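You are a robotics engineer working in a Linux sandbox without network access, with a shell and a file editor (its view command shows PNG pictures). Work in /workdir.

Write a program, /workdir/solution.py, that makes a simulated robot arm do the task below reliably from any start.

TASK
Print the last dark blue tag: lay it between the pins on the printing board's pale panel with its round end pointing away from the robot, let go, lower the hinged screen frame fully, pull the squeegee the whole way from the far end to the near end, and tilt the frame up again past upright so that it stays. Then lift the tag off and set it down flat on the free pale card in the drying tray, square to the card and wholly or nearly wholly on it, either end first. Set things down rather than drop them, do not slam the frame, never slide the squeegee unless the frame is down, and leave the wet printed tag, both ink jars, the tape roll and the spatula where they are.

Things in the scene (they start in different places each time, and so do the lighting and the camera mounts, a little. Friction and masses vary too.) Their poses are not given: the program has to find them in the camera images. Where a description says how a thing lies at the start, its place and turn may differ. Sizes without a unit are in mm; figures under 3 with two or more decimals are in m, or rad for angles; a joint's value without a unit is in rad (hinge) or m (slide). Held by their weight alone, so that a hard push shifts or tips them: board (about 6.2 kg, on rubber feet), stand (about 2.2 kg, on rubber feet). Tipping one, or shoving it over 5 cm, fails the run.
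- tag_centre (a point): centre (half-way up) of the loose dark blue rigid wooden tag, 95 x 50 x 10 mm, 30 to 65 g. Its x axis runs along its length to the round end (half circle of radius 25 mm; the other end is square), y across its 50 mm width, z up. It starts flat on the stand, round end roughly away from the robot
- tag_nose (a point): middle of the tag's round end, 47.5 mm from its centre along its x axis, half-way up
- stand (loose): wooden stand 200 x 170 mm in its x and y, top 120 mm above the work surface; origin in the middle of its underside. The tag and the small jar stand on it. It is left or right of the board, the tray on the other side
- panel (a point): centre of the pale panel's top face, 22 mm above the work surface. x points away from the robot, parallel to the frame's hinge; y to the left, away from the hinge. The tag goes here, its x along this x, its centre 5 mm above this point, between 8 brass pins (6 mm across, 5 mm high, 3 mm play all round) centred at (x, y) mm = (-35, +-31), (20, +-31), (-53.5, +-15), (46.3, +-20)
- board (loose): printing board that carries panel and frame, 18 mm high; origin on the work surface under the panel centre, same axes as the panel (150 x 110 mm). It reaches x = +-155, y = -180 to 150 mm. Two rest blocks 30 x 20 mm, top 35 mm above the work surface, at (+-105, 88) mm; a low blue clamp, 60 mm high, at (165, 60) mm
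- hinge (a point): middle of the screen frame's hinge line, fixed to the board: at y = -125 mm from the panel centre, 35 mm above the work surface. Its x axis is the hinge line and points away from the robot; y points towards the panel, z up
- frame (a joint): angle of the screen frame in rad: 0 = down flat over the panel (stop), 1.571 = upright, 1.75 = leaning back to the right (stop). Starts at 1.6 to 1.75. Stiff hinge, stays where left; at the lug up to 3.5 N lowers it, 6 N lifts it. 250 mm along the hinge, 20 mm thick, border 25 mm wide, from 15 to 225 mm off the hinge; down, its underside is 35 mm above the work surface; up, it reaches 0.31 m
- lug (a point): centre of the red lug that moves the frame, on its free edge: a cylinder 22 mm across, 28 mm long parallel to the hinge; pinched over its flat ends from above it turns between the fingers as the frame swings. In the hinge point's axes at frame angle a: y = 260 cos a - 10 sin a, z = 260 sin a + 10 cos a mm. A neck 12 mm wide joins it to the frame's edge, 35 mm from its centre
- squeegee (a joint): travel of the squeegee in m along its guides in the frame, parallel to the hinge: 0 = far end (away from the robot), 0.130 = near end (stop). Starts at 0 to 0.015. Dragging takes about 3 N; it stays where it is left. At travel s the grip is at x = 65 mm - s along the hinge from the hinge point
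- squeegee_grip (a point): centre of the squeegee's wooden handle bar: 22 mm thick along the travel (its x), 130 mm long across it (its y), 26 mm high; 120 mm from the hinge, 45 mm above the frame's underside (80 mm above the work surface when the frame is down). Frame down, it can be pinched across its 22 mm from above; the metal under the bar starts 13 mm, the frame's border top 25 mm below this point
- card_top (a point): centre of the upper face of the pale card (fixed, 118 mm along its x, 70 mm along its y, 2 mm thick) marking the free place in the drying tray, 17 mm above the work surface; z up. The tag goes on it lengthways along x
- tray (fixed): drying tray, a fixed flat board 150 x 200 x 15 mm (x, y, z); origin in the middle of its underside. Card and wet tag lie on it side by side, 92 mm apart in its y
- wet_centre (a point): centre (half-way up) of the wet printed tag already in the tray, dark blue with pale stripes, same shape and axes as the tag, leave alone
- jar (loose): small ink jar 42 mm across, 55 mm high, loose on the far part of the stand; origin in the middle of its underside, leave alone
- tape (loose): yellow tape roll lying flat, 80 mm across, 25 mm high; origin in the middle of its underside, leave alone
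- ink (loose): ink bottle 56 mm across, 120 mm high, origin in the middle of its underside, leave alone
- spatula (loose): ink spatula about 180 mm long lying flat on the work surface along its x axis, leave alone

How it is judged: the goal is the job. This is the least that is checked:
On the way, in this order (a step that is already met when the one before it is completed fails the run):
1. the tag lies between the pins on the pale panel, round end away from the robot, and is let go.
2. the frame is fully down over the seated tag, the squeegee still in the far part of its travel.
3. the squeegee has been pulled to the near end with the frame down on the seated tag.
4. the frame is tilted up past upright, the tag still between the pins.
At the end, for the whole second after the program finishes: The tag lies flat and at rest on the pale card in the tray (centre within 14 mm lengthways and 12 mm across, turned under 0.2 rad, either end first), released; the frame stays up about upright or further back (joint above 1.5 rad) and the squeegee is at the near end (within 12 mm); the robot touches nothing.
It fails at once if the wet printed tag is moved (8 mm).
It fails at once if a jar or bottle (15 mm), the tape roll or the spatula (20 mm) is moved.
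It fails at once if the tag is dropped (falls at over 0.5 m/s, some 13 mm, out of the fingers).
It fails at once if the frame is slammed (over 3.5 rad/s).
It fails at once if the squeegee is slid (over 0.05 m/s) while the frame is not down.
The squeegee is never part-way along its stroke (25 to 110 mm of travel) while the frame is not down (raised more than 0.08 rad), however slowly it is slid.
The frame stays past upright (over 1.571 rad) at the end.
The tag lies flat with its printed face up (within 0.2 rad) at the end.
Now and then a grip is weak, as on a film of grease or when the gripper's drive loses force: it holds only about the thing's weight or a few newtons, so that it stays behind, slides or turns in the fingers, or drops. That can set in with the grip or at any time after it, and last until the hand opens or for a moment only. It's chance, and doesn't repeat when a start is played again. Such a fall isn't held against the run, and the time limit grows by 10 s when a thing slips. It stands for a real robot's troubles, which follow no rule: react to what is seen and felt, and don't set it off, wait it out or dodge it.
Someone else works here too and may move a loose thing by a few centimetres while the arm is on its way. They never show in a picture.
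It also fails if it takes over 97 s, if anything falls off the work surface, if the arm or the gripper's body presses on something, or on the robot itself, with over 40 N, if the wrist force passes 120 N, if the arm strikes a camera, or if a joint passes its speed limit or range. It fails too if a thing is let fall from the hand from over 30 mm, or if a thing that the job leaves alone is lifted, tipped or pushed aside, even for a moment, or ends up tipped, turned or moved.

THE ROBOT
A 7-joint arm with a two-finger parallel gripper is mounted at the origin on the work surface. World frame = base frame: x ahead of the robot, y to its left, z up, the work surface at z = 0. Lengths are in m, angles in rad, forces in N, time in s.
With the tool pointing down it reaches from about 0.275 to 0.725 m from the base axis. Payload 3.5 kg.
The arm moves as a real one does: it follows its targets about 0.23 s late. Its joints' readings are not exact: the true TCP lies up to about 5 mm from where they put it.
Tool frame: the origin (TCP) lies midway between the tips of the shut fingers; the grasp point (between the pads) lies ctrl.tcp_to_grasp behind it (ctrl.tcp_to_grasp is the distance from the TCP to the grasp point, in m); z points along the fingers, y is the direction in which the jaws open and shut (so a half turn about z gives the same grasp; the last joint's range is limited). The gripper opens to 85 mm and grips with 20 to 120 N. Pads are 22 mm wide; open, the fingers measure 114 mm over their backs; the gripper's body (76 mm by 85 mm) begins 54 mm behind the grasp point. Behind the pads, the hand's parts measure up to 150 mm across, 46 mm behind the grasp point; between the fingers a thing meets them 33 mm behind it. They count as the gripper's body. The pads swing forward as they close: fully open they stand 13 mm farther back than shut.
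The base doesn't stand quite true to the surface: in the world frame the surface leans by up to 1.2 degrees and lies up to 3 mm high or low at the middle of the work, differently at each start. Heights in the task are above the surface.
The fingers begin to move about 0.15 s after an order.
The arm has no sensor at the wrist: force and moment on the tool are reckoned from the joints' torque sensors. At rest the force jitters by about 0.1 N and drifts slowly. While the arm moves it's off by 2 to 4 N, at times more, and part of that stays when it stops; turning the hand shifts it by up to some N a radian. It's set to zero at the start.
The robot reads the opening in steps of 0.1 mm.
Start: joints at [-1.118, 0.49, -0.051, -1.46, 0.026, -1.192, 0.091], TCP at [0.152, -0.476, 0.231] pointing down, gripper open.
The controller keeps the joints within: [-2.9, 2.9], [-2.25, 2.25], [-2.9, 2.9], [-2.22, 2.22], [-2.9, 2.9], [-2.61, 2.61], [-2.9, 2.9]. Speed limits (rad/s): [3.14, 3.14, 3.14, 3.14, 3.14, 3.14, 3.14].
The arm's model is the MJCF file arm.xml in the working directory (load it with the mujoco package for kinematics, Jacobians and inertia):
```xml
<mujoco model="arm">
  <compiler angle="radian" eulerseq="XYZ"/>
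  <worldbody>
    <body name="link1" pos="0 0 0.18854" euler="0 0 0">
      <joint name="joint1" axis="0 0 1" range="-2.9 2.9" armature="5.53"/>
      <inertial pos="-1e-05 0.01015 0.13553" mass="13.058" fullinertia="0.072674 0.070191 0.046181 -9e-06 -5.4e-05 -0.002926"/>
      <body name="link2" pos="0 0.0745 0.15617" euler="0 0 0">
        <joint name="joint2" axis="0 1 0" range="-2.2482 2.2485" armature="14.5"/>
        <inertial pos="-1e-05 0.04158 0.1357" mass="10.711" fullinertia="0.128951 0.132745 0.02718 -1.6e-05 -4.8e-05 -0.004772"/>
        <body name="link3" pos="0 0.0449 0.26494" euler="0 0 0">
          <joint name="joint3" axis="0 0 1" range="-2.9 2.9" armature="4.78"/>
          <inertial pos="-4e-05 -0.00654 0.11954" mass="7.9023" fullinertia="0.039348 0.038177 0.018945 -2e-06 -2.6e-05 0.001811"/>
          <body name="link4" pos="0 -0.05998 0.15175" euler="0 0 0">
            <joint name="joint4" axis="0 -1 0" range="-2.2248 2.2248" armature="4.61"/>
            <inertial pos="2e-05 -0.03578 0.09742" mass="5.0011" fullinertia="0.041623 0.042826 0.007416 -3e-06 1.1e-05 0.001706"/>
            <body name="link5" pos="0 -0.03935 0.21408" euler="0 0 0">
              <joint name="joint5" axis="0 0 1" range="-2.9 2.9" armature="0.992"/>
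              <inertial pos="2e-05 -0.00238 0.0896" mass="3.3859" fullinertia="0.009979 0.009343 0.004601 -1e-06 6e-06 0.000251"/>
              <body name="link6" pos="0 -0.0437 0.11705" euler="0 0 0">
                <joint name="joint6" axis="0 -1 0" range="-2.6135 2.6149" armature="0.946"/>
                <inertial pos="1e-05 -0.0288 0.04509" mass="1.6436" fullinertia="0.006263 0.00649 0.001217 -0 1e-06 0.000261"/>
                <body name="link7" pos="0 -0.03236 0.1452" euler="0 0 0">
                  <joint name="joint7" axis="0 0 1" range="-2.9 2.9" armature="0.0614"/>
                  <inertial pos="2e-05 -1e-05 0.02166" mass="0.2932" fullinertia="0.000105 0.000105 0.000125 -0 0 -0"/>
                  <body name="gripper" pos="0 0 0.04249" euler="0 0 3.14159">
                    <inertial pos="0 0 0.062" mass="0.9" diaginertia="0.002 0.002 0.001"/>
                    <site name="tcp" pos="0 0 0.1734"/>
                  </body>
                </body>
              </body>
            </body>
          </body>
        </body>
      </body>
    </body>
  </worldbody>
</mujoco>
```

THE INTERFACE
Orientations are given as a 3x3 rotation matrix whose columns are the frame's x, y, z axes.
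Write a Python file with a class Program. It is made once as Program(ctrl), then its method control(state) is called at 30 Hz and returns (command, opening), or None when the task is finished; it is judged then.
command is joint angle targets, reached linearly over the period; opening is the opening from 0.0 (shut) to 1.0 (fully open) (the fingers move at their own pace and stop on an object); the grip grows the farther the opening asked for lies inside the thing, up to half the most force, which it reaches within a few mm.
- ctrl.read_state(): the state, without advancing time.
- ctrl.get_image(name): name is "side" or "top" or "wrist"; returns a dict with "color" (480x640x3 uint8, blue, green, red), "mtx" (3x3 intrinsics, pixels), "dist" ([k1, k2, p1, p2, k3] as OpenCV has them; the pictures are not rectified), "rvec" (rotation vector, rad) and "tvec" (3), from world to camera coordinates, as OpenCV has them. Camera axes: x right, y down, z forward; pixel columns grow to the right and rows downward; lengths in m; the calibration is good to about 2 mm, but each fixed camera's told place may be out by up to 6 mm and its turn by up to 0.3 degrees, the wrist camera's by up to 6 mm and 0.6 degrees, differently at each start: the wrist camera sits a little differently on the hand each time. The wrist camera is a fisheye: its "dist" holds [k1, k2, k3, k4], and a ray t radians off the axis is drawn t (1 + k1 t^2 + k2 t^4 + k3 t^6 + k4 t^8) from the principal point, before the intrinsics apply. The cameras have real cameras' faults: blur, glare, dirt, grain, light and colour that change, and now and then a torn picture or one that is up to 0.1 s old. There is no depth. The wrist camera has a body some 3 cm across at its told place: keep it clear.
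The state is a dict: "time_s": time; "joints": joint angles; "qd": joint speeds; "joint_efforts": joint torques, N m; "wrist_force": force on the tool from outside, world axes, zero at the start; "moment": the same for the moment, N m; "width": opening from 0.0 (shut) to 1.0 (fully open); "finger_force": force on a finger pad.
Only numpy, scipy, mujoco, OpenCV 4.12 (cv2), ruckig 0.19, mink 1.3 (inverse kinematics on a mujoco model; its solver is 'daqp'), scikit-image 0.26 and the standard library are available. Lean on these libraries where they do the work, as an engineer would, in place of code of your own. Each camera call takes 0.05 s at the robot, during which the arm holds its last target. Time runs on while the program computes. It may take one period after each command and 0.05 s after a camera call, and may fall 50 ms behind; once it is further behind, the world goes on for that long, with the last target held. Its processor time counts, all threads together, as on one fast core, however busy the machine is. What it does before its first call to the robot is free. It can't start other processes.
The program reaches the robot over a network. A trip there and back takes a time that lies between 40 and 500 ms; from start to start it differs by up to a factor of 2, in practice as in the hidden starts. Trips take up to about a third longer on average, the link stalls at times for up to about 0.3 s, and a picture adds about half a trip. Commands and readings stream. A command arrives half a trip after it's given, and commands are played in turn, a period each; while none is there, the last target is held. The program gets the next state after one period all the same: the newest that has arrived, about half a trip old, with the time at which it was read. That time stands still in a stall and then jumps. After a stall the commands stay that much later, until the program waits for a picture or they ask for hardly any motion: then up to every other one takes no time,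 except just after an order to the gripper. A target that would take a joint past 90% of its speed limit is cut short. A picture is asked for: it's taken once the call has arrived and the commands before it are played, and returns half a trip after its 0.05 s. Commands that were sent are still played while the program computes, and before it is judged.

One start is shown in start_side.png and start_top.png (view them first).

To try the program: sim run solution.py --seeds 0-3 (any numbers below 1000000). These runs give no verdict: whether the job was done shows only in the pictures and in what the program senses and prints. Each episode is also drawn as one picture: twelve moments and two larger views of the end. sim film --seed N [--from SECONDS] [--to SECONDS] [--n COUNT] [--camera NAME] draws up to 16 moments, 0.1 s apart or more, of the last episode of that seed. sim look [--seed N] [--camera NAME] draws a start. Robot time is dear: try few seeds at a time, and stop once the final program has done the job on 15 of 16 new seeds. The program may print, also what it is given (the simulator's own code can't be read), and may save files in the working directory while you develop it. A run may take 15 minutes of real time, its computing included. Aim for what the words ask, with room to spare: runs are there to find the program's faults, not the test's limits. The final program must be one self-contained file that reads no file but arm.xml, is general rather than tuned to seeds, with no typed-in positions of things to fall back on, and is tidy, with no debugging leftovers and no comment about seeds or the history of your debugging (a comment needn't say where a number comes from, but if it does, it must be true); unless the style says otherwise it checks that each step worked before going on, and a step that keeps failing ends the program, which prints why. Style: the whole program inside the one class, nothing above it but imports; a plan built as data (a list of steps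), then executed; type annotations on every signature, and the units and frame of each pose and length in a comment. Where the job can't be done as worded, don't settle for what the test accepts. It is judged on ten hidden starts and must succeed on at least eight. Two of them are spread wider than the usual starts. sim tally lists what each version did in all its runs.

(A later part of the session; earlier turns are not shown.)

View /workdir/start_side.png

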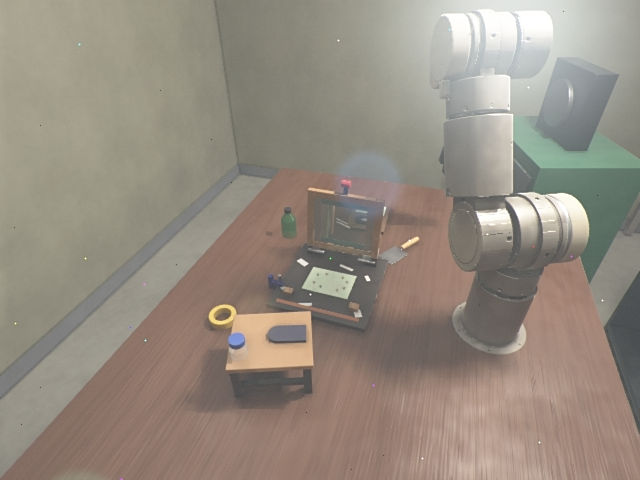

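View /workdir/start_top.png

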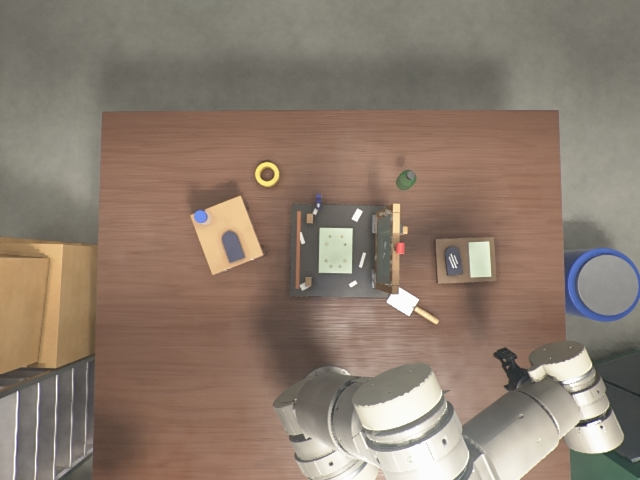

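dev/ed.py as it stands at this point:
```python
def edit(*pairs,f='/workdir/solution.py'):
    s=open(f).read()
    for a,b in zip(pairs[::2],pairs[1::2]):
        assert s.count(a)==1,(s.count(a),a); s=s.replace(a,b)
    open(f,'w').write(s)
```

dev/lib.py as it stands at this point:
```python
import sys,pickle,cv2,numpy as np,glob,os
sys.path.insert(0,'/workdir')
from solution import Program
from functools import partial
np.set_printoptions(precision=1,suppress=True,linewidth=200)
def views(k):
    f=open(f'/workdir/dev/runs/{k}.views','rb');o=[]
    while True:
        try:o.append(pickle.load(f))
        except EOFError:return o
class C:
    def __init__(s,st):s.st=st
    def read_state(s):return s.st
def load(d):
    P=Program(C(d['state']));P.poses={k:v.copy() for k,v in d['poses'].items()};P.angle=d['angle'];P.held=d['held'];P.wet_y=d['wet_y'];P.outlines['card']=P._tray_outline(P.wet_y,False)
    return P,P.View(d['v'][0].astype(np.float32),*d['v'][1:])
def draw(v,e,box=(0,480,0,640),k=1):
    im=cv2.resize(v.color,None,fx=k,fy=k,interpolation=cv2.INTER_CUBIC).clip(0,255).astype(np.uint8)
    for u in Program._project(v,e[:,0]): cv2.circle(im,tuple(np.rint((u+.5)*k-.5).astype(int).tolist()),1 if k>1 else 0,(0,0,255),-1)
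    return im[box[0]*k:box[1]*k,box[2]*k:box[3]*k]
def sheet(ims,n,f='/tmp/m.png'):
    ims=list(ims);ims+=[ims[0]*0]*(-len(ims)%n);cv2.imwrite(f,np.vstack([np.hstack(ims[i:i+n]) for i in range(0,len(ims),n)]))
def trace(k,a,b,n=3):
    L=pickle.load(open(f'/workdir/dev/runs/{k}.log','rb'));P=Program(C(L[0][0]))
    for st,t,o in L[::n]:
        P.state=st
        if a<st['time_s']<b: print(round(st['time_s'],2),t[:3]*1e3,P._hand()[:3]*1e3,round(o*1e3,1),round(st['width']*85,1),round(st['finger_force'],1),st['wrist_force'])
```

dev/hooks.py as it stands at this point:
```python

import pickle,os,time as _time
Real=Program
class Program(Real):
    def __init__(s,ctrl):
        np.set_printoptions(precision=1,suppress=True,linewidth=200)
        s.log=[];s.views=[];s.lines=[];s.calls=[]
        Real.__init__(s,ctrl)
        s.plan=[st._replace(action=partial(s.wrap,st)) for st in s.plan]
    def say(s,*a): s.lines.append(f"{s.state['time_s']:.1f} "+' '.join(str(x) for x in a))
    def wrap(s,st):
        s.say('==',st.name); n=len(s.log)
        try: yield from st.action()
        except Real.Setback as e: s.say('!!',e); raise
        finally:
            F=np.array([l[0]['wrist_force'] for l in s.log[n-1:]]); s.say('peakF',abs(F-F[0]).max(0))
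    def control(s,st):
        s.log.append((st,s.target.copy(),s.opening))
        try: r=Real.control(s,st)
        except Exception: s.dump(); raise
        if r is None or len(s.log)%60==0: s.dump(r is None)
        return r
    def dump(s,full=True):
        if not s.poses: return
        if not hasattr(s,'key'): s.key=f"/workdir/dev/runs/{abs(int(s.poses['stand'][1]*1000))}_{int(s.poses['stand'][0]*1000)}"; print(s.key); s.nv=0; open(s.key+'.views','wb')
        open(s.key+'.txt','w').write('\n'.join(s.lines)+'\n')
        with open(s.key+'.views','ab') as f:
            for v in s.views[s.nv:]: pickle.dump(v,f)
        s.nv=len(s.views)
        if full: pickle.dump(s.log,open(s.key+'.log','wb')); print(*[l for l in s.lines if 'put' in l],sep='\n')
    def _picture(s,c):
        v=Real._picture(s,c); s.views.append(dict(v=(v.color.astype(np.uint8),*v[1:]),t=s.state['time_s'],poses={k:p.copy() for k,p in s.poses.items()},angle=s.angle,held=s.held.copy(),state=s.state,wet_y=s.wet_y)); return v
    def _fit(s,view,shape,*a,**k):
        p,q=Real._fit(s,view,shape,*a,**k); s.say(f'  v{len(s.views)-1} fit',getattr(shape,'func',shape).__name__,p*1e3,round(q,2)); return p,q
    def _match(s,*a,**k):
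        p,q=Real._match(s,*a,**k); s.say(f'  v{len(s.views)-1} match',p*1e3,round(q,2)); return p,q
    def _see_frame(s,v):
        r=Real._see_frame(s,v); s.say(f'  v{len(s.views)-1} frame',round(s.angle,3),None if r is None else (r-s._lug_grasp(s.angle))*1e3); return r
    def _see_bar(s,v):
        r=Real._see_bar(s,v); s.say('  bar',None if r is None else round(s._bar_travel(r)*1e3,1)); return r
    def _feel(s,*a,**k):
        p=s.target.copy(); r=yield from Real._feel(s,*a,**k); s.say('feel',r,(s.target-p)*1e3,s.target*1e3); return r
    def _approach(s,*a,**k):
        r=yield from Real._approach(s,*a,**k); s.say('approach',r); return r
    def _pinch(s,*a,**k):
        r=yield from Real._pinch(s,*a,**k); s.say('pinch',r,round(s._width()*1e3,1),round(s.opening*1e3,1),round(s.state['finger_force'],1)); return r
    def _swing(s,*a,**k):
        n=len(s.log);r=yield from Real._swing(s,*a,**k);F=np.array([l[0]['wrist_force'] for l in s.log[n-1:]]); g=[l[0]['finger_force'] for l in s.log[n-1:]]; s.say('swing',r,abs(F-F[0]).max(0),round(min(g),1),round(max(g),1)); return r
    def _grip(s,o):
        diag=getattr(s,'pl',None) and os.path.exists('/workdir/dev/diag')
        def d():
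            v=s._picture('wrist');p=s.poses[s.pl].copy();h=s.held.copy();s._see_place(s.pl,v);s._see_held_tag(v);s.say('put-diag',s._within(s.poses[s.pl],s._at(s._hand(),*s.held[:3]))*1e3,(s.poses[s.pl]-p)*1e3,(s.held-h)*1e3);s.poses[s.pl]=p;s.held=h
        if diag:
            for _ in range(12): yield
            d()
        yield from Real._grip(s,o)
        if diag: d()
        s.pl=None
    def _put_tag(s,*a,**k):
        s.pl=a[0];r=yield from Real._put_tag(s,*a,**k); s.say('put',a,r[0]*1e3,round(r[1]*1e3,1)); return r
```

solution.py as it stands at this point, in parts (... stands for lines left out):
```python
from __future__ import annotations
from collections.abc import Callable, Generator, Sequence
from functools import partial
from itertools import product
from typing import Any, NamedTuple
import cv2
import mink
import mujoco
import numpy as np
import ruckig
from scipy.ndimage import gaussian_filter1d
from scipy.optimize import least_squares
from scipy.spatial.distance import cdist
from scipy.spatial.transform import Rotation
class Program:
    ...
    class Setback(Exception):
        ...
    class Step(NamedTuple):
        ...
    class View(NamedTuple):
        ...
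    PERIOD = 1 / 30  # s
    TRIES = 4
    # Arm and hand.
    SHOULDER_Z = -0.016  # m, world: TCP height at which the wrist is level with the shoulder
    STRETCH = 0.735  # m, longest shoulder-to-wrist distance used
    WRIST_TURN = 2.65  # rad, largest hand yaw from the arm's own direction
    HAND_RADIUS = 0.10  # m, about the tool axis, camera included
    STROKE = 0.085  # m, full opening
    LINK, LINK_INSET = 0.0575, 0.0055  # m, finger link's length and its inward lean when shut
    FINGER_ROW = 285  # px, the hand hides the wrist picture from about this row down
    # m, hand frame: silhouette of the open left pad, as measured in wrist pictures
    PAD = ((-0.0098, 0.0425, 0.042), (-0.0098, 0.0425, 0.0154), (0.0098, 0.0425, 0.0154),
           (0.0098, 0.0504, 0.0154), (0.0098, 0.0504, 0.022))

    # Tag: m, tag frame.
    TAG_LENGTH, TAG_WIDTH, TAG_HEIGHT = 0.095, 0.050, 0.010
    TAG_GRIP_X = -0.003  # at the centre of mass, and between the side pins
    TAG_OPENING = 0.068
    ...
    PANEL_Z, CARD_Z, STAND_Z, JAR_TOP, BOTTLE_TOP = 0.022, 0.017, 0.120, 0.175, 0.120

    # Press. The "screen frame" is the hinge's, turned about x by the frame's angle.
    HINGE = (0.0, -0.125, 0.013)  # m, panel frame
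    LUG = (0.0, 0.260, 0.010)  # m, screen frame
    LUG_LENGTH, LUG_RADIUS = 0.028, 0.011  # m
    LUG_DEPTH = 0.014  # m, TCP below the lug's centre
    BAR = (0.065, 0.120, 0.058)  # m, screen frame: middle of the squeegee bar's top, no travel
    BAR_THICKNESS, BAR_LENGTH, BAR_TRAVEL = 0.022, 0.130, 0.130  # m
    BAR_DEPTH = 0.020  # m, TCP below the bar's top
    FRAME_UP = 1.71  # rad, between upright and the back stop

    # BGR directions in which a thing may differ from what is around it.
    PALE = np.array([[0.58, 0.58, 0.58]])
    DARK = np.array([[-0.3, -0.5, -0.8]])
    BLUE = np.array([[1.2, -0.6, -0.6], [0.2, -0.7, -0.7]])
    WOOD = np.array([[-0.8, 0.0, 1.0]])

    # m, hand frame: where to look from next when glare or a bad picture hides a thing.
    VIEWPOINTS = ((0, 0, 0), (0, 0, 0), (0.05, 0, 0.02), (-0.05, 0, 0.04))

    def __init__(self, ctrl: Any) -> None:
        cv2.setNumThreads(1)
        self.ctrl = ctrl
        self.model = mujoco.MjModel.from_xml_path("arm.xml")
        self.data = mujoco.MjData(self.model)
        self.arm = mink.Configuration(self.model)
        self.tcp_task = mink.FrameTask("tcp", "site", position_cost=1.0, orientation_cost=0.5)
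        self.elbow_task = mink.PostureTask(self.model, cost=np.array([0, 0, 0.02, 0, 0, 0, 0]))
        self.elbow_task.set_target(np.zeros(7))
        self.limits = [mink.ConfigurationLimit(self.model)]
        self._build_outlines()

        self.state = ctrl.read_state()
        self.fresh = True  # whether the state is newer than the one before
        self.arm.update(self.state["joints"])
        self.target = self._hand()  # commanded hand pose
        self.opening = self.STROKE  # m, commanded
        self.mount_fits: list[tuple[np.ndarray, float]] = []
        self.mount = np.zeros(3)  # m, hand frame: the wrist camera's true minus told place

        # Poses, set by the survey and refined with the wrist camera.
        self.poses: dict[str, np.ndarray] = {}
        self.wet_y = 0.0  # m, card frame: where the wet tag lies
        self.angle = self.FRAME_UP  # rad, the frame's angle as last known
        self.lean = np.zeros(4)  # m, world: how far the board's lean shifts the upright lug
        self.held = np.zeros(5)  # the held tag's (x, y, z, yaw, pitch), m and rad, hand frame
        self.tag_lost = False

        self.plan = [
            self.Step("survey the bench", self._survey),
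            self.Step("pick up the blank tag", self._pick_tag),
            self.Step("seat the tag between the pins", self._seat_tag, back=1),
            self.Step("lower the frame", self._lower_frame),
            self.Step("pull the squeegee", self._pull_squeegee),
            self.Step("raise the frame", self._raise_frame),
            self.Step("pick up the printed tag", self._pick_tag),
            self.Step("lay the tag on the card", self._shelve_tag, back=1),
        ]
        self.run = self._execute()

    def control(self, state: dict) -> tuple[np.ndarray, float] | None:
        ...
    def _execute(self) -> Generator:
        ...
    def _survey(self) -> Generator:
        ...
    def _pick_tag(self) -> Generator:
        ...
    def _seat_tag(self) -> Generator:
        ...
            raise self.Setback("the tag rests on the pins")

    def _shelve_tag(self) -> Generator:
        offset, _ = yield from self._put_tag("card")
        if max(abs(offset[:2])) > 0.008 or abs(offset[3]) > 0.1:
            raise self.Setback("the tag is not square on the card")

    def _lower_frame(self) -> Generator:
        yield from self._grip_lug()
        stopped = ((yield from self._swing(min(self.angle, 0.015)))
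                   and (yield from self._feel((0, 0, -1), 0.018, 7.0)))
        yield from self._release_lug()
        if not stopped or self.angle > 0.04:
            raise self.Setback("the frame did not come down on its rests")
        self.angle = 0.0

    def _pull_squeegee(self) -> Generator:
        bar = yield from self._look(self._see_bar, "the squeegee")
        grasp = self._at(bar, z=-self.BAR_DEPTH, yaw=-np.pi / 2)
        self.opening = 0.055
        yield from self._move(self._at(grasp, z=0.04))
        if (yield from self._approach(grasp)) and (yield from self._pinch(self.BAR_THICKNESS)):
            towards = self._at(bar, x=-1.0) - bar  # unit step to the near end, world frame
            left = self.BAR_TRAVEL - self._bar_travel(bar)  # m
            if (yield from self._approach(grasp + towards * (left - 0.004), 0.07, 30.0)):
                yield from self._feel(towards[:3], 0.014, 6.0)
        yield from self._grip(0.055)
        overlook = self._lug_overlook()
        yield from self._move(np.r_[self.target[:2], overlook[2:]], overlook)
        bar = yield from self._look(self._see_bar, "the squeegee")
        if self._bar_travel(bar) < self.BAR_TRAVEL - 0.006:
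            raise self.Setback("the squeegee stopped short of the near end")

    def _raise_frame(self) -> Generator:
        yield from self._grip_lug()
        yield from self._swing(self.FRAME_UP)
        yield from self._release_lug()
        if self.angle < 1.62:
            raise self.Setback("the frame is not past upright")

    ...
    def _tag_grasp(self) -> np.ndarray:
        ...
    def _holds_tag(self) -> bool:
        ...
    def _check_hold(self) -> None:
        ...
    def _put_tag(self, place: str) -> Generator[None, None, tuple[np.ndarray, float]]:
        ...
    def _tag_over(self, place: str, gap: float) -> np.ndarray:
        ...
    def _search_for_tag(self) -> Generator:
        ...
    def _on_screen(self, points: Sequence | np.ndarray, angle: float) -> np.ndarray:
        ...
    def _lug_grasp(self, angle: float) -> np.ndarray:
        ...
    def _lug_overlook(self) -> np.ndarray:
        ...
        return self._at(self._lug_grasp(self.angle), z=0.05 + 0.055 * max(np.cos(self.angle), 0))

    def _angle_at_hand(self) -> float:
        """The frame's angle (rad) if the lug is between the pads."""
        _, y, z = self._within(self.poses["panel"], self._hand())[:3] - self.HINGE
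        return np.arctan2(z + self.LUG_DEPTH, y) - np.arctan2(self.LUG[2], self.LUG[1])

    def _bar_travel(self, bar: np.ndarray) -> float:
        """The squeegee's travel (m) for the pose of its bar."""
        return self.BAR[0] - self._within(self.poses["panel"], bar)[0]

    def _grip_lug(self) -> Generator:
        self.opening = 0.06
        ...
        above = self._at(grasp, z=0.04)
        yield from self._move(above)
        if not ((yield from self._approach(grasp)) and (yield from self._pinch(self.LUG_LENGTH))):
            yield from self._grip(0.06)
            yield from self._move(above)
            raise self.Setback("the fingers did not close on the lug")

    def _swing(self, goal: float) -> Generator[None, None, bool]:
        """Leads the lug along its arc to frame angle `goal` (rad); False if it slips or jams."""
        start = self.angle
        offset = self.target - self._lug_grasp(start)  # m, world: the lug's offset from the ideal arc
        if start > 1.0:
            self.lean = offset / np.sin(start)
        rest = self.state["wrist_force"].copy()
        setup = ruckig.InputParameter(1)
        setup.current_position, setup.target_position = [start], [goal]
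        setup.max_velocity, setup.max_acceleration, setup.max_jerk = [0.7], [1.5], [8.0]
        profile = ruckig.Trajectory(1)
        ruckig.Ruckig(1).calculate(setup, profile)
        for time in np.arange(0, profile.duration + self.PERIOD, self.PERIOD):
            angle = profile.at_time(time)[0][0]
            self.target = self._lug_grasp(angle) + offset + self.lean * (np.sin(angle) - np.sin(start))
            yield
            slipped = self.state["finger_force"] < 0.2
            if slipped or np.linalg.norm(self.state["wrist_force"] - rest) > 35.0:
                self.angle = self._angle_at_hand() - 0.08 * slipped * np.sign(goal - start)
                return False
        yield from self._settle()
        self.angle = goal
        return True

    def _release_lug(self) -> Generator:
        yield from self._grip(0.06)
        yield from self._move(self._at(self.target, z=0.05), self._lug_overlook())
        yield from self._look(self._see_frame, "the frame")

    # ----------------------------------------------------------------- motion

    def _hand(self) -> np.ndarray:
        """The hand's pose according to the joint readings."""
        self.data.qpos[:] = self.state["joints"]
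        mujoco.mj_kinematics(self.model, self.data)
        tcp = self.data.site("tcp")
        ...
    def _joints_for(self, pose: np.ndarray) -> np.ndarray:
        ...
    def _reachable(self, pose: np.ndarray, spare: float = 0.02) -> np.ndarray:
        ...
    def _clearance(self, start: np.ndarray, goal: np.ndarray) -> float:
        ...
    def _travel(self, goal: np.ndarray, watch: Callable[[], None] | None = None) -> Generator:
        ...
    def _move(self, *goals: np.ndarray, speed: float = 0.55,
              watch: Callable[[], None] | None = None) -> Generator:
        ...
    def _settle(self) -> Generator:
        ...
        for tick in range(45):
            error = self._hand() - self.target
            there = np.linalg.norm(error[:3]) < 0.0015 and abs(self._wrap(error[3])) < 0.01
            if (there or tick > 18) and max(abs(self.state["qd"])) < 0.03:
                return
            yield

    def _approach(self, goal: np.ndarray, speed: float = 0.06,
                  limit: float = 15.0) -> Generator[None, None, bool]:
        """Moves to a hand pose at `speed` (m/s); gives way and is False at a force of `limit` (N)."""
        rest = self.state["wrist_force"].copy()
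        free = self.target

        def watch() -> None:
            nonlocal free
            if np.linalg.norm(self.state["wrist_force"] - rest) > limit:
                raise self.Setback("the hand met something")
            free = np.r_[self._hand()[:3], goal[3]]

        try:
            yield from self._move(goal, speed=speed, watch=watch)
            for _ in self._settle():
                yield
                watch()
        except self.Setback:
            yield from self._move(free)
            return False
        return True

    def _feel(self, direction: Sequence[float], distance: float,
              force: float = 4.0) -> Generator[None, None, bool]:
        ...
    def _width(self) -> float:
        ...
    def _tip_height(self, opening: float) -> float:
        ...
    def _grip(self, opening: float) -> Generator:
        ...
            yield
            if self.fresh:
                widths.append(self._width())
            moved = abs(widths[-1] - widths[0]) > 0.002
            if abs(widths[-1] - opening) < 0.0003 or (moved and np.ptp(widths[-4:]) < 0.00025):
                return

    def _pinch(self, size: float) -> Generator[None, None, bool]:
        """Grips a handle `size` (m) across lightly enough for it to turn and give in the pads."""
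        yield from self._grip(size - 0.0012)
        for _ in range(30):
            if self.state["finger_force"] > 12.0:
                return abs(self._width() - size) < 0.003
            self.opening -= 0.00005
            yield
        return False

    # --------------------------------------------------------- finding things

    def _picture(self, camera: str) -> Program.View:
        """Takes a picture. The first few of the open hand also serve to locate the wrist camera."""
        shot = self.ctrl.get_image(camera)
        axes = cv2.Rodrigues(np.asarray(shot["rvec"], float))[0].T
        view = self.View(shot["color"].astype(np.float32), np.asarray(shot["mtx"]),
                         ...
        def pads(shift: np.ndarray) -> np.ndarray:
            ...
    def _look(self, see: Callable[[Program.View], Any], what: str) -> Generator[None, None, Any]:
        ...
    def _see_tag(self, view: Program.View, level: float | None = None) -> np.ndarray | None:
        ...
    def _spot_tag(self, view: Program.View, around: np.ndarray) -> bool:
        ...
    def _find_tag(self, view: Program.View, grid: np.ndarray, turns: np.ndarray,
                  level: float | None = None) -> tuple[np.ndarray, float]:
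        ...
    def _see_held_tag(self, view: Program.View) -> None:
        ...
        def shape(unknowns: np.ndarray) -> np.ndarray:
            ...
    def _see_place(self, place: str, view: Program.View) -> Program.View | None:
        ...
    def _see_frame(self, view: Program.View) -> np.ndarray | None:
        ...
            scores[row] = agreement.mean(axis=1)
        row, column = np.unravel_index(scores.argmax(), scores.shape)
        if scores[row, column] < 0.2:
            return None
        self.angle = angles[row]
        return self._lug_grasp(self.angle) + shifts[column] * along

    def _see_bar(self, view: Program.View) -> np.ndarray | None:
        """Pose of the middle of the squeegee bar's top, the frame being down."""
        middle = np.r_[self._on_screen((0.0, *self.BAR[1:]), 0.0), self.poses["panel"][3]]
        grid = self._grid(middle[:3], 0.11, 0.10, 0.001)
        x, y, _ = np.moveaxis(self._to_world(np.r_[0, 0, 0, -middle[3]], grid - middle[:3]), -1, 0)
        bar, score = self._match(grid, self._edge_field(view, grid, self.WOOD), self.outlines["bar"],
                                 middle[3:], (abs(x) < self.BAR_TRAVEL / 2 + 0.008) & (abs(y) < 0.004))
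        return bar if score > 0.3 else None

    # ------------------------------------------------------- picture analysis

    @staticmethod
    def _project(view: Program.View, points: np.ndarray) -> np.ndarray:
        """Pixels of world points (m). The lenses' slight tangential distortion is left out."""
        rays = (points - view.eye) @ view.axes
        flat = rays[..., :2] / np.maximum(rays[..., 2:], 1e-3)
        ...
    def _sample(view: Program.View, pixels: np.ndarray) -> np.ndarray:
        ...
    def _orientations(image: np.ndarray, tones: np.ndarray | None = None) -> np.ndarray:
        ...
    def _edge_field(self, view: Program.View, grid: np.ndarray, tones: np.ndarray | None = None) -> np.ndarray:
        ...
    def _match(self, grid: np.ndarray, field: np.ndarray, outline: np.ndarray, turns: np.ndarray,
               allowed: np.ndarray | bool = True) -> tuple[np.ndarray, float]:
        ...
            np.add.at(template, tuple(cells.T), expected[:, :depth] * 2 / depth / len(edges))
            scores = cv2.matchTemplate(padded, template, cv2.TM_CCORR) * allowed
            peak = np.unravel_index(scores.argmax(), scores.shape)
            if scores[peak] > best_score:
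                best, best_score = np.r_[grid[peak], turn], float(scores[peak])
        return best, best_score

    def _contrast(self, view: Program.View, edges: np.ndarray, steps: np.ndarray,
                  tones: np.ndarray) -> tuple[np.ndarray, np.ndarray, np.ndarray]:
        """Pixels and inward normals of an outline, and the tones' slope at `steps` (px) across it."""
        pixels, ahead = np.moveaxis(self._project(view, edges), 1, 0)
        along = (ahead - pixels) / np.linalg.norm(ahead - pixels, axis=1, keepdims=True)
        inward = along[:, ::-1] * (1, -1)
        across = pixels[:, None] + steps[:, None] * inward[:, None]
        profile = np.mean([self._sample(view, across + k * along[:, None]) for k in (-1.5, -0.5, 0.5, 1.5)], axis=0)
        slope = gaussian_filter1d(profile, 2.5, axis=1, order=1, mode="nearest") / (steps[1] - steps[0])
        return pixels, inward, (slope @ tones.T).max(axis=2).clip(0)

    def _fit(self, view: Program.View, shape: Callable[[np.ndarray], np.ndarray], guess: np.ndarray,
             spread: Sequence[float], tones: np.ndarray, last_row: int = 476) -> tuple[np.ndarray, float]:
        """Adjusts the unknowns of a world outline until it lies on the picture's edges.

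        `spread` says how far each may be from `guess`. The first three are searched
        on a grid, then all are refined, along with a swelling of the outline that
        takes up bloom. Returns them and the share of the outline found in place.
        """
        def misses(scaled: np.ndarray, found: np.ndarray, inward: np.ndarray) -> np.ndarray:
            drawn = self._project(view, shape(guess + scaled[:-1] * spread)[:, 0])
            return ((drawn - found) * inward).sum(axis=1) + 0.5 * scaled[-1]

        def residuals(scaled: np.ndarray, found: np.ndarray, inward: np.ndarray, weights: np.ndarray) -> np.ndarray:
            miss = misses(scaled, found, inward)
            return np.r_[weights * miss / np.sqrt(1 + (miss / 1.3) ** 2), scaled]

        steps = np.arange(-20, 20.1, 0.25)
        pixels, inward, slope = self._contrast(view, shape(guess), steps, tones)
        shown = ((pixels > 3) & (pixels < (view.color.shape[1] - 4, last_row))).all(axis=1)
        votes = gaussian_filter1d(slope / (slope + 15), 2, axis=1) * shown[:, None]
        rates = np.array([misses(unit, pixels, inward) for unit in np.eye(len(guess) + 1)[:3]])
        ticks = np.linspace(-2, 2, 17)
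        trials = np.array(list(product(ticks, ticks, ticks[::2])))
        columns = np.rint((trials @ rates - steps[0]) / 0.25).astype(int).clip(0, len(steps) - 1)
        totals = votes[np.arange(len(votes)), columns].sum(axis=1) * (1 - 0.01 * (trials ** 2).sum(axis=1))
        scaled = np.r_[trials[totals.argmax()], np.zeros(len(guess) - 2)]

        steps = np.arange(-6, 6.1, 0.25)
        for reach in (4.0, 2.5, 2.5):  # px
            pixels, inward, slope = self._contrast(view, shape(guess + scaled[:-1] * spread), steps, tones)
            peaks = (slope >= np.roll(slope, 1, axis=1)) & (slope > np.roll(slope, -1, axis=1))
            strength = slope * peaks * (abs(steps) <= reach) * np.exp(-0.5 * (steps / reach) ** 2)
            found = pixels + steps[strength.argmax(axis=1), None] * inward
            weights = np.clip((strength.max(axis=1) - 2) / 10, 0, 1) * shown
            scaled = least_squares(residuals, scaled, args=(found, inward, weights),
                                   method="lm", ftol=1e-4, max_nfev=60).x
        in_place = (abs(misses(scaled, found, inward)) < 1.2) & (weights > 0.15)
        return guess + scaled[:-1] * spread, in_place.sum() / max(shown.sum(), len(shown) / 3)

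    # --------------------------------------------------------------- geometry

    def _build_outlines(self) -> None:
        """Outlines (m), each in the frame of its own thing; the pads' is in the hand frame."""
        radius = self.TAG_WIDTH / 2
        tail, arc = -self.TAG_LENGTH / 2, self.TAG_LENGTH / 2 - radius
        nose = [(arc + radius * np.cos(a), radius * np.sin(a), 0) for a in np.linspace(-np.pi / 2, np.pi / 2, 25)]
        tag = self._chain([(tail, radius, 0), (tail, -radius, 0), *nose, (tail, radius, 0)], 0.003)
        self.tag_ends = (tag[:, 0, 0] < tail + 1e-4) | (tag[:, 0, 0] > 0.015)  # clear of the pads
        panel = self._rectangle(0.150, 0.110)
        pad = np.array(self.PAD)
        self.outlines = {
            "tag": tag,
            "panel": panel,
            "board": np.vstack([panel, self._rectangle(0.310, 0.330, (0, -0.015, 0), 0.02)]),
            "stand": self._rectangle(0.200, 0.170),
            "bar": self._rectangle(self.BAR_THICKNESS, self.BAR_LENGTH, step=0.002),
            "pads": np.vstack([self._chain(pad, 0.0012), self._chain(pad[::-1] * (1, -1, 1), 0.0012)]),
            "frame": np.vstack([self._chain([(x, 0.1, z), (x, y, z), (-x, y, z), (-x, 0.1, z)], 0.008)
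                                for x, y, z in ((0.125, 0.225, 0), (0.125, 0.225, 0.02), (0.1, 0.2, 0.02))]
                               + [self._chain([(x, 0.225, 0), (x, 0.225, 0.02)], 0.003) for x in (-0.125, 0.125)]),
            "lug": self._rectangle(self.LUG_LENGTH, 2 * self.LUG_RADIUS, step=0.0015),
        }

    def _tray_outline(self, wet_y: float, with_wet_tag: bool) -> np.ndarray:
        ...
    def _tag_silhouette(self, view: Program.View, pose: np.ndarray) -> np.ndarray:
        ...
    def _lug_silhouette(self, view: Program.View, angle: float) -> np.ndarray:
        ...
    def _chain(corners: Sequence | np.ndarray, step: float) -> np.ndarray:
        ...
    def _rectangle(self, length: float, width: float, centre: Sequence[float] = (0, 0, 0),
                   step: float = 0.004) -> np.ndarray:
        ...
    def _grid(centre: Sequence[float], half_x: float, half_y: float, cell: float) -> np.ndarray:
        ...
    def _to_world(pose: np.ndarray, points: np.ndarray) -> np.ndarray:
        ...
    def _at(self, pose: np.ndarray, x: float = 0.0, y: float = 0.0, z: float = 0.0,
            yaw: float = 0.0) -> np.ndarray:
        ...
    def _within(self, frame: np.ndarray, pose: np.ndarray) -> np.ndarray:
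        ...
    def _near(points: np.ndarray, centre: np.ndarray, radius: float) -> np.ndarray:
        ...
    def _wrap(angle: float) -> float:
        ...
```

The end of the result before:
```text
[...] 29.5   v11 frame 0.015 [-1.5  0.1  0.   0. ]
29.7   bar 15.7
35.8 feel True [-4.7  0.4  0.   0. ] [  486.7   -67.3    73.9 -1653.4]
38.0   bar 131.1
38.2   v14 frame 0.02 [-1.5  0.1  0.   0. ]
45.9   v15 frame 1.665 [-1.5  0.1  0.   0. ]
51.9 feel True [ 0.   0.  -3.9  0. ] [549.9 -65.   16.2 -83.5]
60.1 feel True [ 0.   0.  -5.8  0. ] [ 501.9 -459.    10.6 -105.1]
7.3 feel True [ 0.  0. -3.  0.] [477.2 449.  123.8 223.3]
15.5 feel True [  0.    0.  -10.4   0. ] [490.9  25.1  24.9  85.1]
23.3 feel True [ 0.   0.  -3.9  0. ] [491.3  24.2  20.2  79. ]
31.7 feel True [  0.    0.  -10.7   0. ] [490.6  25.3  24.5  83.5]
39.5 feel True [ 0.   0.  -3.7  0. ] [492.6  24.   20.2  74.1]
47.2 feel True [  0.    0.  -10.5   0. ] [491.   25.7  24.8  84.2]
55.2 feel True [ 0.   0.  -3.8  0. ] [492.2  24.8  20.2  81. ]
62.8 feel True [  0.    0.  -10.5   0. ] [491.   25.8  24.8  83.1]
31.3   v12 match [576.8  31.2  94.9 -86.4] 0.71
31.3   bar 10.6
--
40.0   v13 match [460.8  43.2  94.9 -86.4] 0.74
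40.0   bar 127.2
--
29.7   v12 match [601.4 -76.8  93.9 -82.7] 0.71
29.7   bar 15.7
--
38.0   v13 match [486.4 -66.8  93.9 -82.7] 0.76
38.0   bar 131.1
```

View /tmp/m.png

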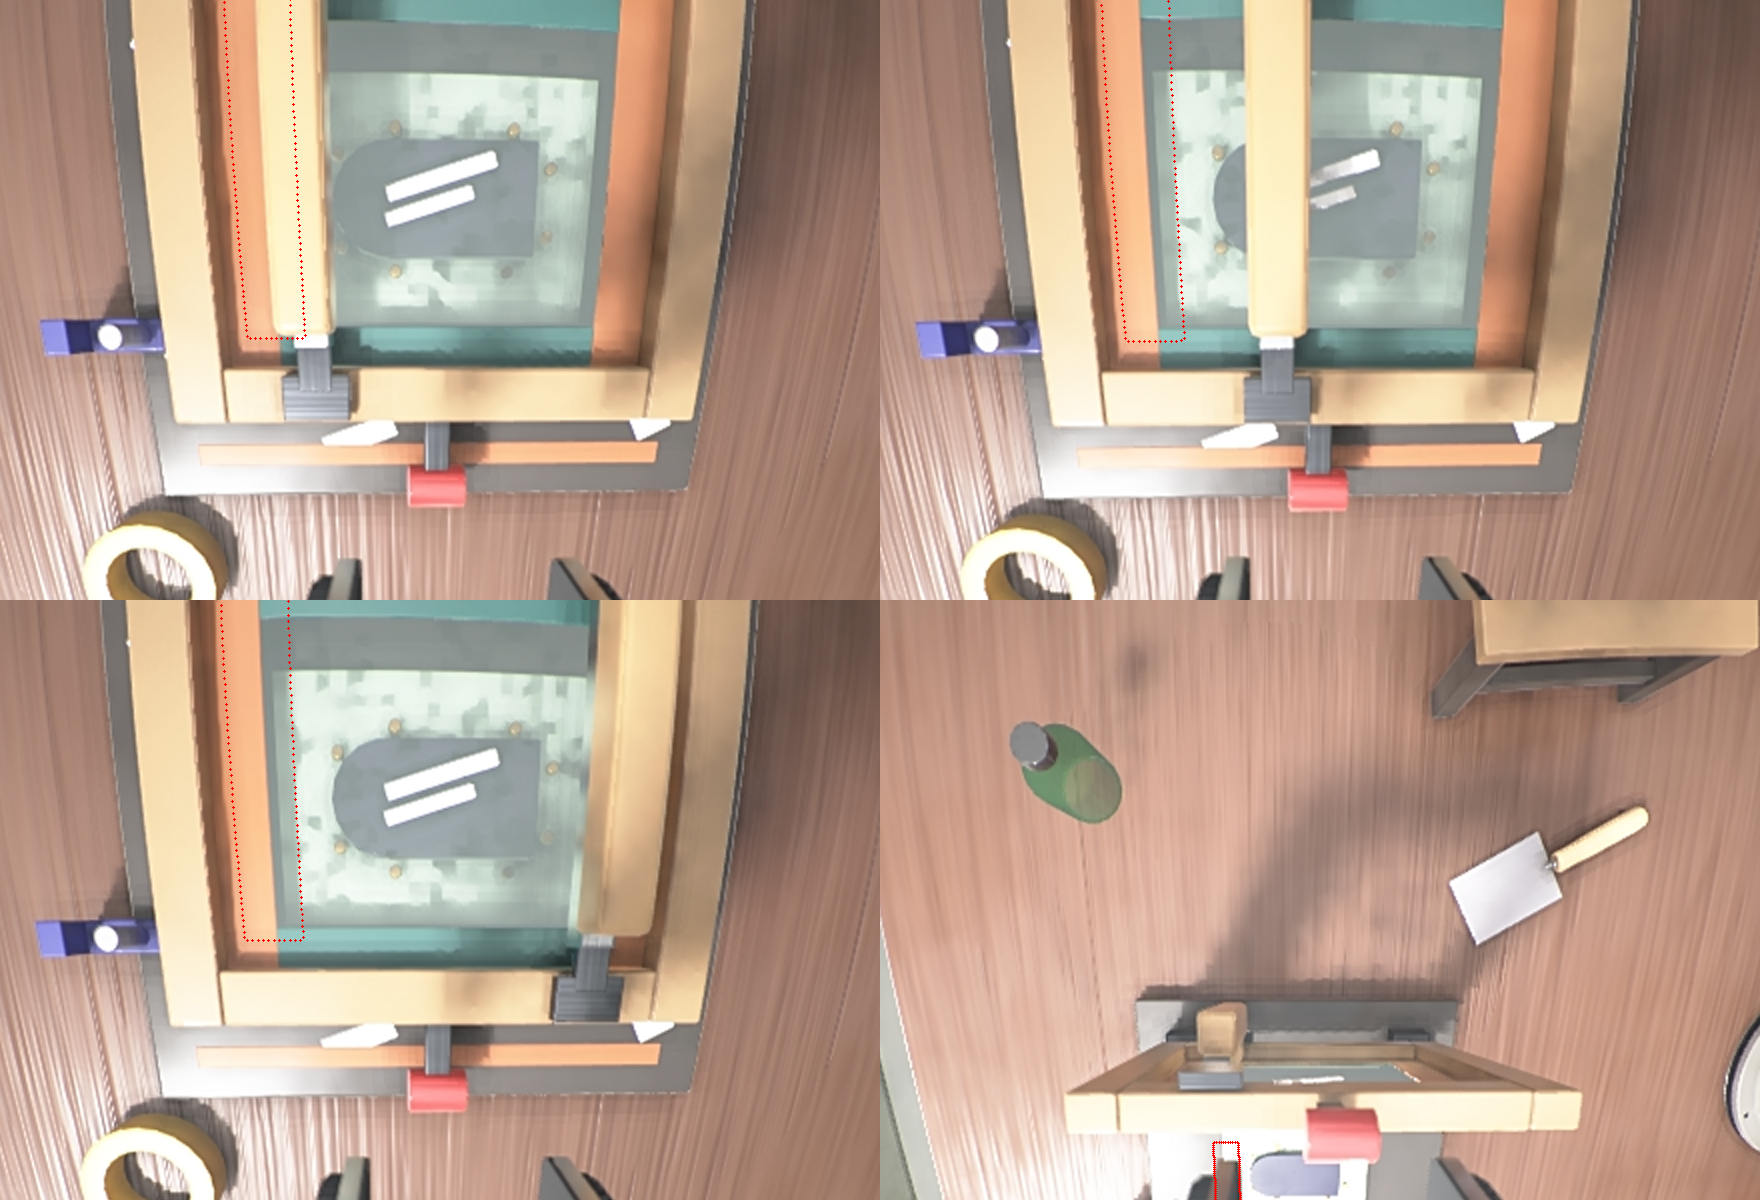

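```bash
cd /workdir/dev; python - <<'E'
from ed import edit
s=open('../solution.py').read()
def between(a,b): return s[s.index(a):s.index(b)]
edit(between('    def _contrast(','    # --------------------------------------------------------------- geometry'),
'''    def _contrast(self, view: Program.View, edges: np.ndarray, steps: np.ndarray,
                  tones: np.ndarray) -> tuple[np.ndarray, np.ndarray, np.ndarray, np.ndarray]:
        """Looks across an outline at `steps` (px).

        Returns its pixels, its inward normals, the tones' slope at each step, and how
        prone each piece is to bloom, which shifts an edge towards its darker side.
        """
        pixels, ahead = np.moveaxis(self._project(view, edges), 1, 0)
        along = (ahead - pixels) / np.linalg.norm(ahead - pixels, axis=1, keepdims=True)
        inward = along[:, ::-1] * (1, -1)
        across = pixels[:, None] + steps[:, None] * inward[:, None]
        profile = np.mean([self._sample(view, across + k * along[:, None]) for k in (-1.5, -0.5, 0.5, 1.5)], axis=0)
        slope = gaussian_filter1d(profile, 2.5, axis=1, order=1, mode="nearest") / (steps[1] - steps[0])
        inside, outside = (profile[:, abs(steps - side) <= 1].mean(axis=(1, 2)) for side in (3, -3))
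        bloom = np.tanh((outside - inside) / 25) * np.interp(np.maximum(inside, outside), (225, 255), (0.4, 1))
        return pixels, inward, (slope @ tones.T).max(axis=2).clip(0), bloom

    def _fit(self, view: Program.View, shape: Callable[[np.ndarray], np.ndarray], guess: np.ndarray,
             spread: Sequence[float], tones: np.ndarray, last_row: int = 476) -> tuple[np.ndarray, float]:
        """Adjusts the unknowns of a world outline until it lies on the picture's edges.

        `spread` says how far each may be from `guess`. The first three are searched
        on a grid, then all are refined, along with the strength of the bloom.
        Returns them and the share of the outline found in place.
        """
        def shifts(scaled: np.ndarray) -> np.ndarray:
            drawn = self._project(view, shape(guess + scaled[:-1] * spread)[:, 0])
            return ((drawn - pixels) * inward).sum(axis=1)

        def misses(scaled: np.ndarray) -> np.ndarray:
            return shifts(scaled) + bloom * self.BLOOM * (1 + 0.5 * scaled[-1]) - found

        def residuals(scaled: np.ndarray) -> np.ndarray:
            miss = misses(scaled)
            return np.r_[weights * miss / np.sqrt(1 + (miss / 1.3) ** 2), scaled]

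        steps = np.arange(-20, 20.1, 0.25)
        pixels, inward, slope, _ = self._contrast(view, shape(guess), steps, tones)
        shown = ((pixels > 3) & (pixels < (view.color.shape[1] - 4, last_row))).all(axis=1)
        votes = gaussian_filter1d(slope / (slope + 15), 2, axis=1) * shown[:, None]
        rates = np.array([shifts(unit) for unit in np.eye(len(guess) + 1)[:3]])
        ticks = np.linspace(-2, 2, 17)
        trials = np.array(list(product(ticks, ticks, ticks[::2])))
        columns = np.rint((trials @ rates - steps[0]) / 0.25).astype(int).clip(0, len(steps) - 1)
        totals = votes[np.arange(len(votes)), columns].sum(axis=1) * (1 - 0.01 * (trials ** 2).sum(axis=1))
        scaled = np.r_[trials[totals.argmax()], np.zeros(len(guess) - 2)]

        steps = np.arange(-6, 6.1, 0.25)
        for reach in (4.0, 2.5, 2.5):  # px
            pixels, inward, slope, bloom = self._contrast(view, shape(guess + scaled[:-1] * spread), steps, tones)
            peaks = (slope >= np.roll(slope, 1, axis=1)) & (slope > np.roll(slope, -1, axis=1))
            strength = slope * peaks * (abs(steps) <= reach) * np.exp(-0.5 * (steps / reach) ** 2)
            found = steps[strength.argmax(axis=1)]
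            weights = np.clip((strength.max(axis=1) - 2) / 10, 0, 1) * shown
            scaled = least_squares(residuals, scaled, method="lm", ftol=1e-4, max_nfev=60).x
        in_place = (abs(misses(scaled)) < 1.2) & (weights > 0.15)
        return guess + scaled[:-1] * spread, in_place.sum() / max(shown.sum(), len(shown) / 3)

''',
'''    WOOD = np.array([[-0.8, 0.0, 1.0]])
''','''    WOOD = np.array([-0.5, 0.0, 1.0])
    BLOOM = 0.8  # px, how far an overexposed surface usually spills over its edge
''',
between('    def _see_bar(','    # ------------------------------------------------------- picture an'),
'''    def _see_squeegee(self, view: Program.View) -> float | None:
        """Updates the squeegee's travel (m) from its metal slider on the lowered frame's border."""
        x, y = np.mgrid[-0.11:0.11:0.0005, -0.004:0.0041:0.001]
        strip = self._on_screen(np.dstack([x, y, np.zeros_like(x)]) + self.SLIDER_TRACK, 0.0)
        wood = (self._sample(view, self._project(view, strip)) @ self.WOOD).mean(axis=1)
        travels = np.arange(-0.006, self.BAR_TRAVEL + 0.006, 0.0005)

        def band(start: float, end: float) -> np.ndarray:
            spots = self.BAR[0] - travels[:, None] + np.linspace(start, end, 24) * self.SLIDER_LENGTH
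            return np.interp(spots, x[:, 0], wood).mean(axis=1)

        sides = np.array([band(-0.8, -0.5) - band(-0.5, 0), band(0.5, 0.8) - band(0, 0.5)])
        contrast = np.sqrt(sides.clip(0).prod(axis=0))
        if contrast.max() < 10:
            return None
        self.travel = travels[contrast.argmax()]
        return self.travel

''',
between('    def _pull_squeegee(','    def _raise_frame('),
'''    def _pull_squeegee(self) -> Generator:
        yield from self._look(self._see_squeegee, "the squeegee")
        start = np.clip(self.travel, 0.003, self.BAR_TRAVEL - 0.005)  # clear of both stops
        grasp = self._bar_grasp(start)
        self.opening = self.HANDLE_OPENING
        yield from self._move(self._at(grasp, z=0.035))
        if ((yield from self._approach(grasp))
                and (yield from self._lead(self._bar_grasp, start, self.BAR_TRAVEL - 0.003, 0.06,
                                           self.BAR_THICKNESS, squeeze=0.0013, press=3.0))):
            yield from self._feel((self._bar_grasp(1.0) - self._bar_grasp(0.0))[:3], 0.014, 6.0)
        yield from self._grip(self.HANDLE_OPENING)
        overlook = self._lug_overlook()
        yield from self._move(np.r_[self.target[:2], overlook[2:]], overlook)
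        yield from self._look(self._see_squeegee, "the squeegee")
        if self.travel < self.BAR_TRAVEL - 0.007:
            raise self.Setback("the squeegee stopped short of the near end")

''',
between('    def _lower_frame(','    def _pull_squeegee('),
'''    def _lower_frame(self) -> Generator:
        yield from self._reach_lug()
        stopped = ((yield from self._swing(min(self.angle, 0.015)))
                   and (yield from self._feel((0, 0, -1), 0.018, 7.0)))
        yield from self._release_lug()
        if not stopped or self.angle > 0.045:
            raise self.Setback("the frame did not come down on its rests")
        self.angle = 0.0

''',
'''        yield from self._grip_lug()
        yield from self._swing(self.FRAME_UP)''','''        yield from self._reach_lug()
        yield from self._swing(self.FRAME_UP)''',
between('    def _bar_travel(','    # ----------------------------------------------------------------- motion'),
'''    def _bar_grasp(self, travel: float) -> np.ndarray:
        """Hand pose on the squeegee's bar at `travel` (m), the frame being down."""
        top = np.r_[self._on_screen(self.BAR, 0.0), self.poses["panel"][3]]
        return self._at(top, x=-travel, z=-self.BAR_DEPTH, yaw=-np.pi / 2)

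    def _reach_lug(self) -> Generator:
        """Brings the open fingers down on either side of the lug."""
        self.opening = self.HANDLE_OPENING
        if not np.allclose(self.target, self._lug_overlook(), atol=0.06):
            yield from self._travel(self._lug_overlook())
        grasp = yield from self._look(self._see_frame, "the frame")
        if self.angle > 1.0:
            self.lean = (grasp - self._lug_grasp(self.angle)) / np.sin(self.angle)
        yield from self._move(self._at(grasp, z=0.035))
        if not (yield from self._approach(grasp)):
            yield from self._move(self._lug_overlook())
            raise self.Setback("the fingers met something on their way to the lug")

    def _swing(self, goal: float) -> Generator[None, None, bool]:
        """Leads the lug along its arc to frame angle `goal` (rad); False if it slips or jams."""
        def arc(angle: float) -> np.ndarray:
            return self._lug_grasp(angle) + self.lean * np.sin(angle)

        arrived = yield from self._lead(arc, self.angle, goal, 0.7, self.LUG_LENGTH, squeeze=0.0025)
        self.angle = self._angle_at_hand()
        return arrived

    def _release_lug(self) -> Generator:
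        yield from self._grip(self.HANDLE_OPENING)
        overlook = self._lug_overlook()
        yield from self._move(np.r_[self.target[:2], overlook[2:]], overlook)
        yield from self._look(self._see_frame, "the frame")

    def _lead(self, path: Callable[[float], np.ndarray], start: float, goal: float, speed: float,
              size: float, squeeze: float, press: float = 0.0) -> Generator[None, None, bool]:
        """Pinches a handle and leads its joint from `start` to `goal` at `speed` (joint's units).

        `path` gives the hand pose for a joint value. The handle is `size` (m) across
        and the fingers are sent `squeeze` (m) into it. The hand gives way to forces
        across the path, all but `press` (N) downwards. False if it slips or jams.
        """
        wanted = self.state["wrist_force"] + (0, 0, press)
        offset = self.target - path(start)
        yield from self._grip(size - squeeze)
        planner = ruckig.Ruckig(1, self.PERIOD)
        setup, sample = ruckig.InputParameter(1), ruckig.OutputParameter(1)
        setup.current_position, setup.target_position = [start], [goal]
        setup.max_velocity, setup.max_acceleration, setup.max_jerk = [speed], [3 * speed], [20 * speed]
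        sound = moving = True
        while moving:
            force = self.state["wrist_force"] - wanted
            if self._width() < size - 0.8 * squeeze or np.linalg.norm(force) > 35.0:
                sound, setup.control_interface = False, ruckig.ControlInterface.Velocity
            moving = planner.update(setup, sample) == ruckig.Result.Working
            sample.pass_to_input(setup)
            value = sample.new_position[0]
            along = (path(value + 0.001) - path(value))[:3]
            offset[:3] += self.GIVE * self.PERIOD * self.fresh * (force - along * (force @ along) / (along @ along))
            self.target = path(value) + offset
            yield
        yield from self._settle()
        return sound

''',
between('    def _pinch(','    # --------------------------------------------------------- finding'),'',
'''            "bar": self._rectangle(self.BAR_THICKNESS, self.BAR_LENGTH, step=0.002),
''','',
'''    BAR_THICKNESS, BAR_LENGTH, BAR_TRAVEL = 0.022, 0.130, 0.130  # m
''','''    BAR_THICKNESS, BAR_TRAVEL = 0.022, 0.130  # m
''',
'''    FRAME_UP =''','''    SLIDER_TRACK = (0.0, 0.214, 0.024)  # m, screen frame: middle of the squeegee slider's way
    SLIDER_LENGTH = 0.030  # m
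    HANDLE_OPENING = 0.060  # m, round the lug or the bar
    FRAME_UP =''',
'''    FINGER_ROW =''','''    GIVE = 0.00018  # m/s per N, how readily the hand yields while it leads a handle
    FINGER_ROW =''',
'''        self.lean = np.zeros(4)''','''        self.travel = 0.0  # m, the squeegee's travel as last seen
        self.lean = np.zeros(4)''',
'''    def _approach(self, goal: np.ndarray, speed: float = 0.06,
                  limit: float = 15.0) -> Generator[None, None, bool]:
        """Moves to a hand pose at `speed` (m/s); gives way and is False at a force of `limit` (N)."""''',
'''    def _approach(self, goal: np.ndarray) -> Generator[None, None, bool]:
        """Moves slowly to a hand pose; backs off and is False if the hand meets something."""''',
'> limit:','> 15.0:','speed=speed, watch','speed=0.06, watch')
h=open('hooks.py').read()
h=h[:h.index('    def _see_bar')]+'''    def _see_squeegee(s,v):
        r=Real._see_squeegee(s,v); s.say(f'  v{len(s.views)-1} bar',None if r is None else round(r*1e3,1)); return r
'''+h[h.index('    def _feel'):h.index('    def _pinch')]+h[h.index('    def _swing'):].replace('_swing','_lead').replace("'swing'","'lead'").replace("round(min(g),1)","round(s._width()*1e3,1)")
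open('hooks.py','w').write(h)
E
cd ..; cat > dev/t6.py <<'E'
from lib import *
for k,zt in(('435_531',27.2),('339_411',24.3),('282_480',23.2),('406_387',24.0)):
  V=views(k);print(k,'touch',zt)
  for i in range(12,18):
    P,v=load(V[i])
    if P.angle<.1: print(i,P._see_squeegee(v),end=' ')
  print()
  for B in(0.01,.8,1.2):
    Program.BLOOM=B;o=[]
    for i in (0,2,3):
        P,v=load(V[i]);h=P._hand();o.append(P._fit(v,lambda s:P._to_world(h,P.outlines['pads']-s),np.zeros(3),[.004]*3,P.DARK)[0]*1e3)
    print(' B',B,'pads',*o);o=[]
    for i in (4,5,8):
        P,v=load(V[i]);P._see_place('panel',v);o.append(P.poses['panel'][:3]*1e3)
    pa=P.poses['panel']
    P,v=load(V[9]);t=P._see_tag(v,pa[2]);t2=P._see_tag(v)
    P,v=load(V[5]);f=P._fit;r=[]
    P._fit=lambda *a:(r.append(f(*a)[0]*1e3),r.append(f(a[0],a[1],a[2],[.004,.005,.001,.001],a[4])[0]*1e3),f(*a))[2];P._see_held_tag(v)
    print('   panel',*o,'after',P._within(pa,t)*1e3,'tagz',round(t2[2]*1e3,1),'held',*r)
E
python dev/t6.py
```

```text
435_531 touch 27.2

 B 0.01 pads [-0.4  0.  -3.5] [-0.3 -0.2 -1.8] [-0.2 -0.1 -1.4]
Traceback (most recent call last):
  File "/workdir/dev/t6.py", line 19, in <module>
    print('   panel',*o,'after',P._within(pa,t)*1e3,'tagz',round(t2[2]*1e3,1),'held',*r)
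                                ~~~~~~~~~^^^^^^
  File "/workdir/solution.py", line 889, in _within
    shift = self._to_world(np.r_[0, 0, 0, -frame[3]], pose[:3] - frame[:3])
                                                      ~~~~^^^^
TypeError: 'NoneType' object is not subscriptable
```

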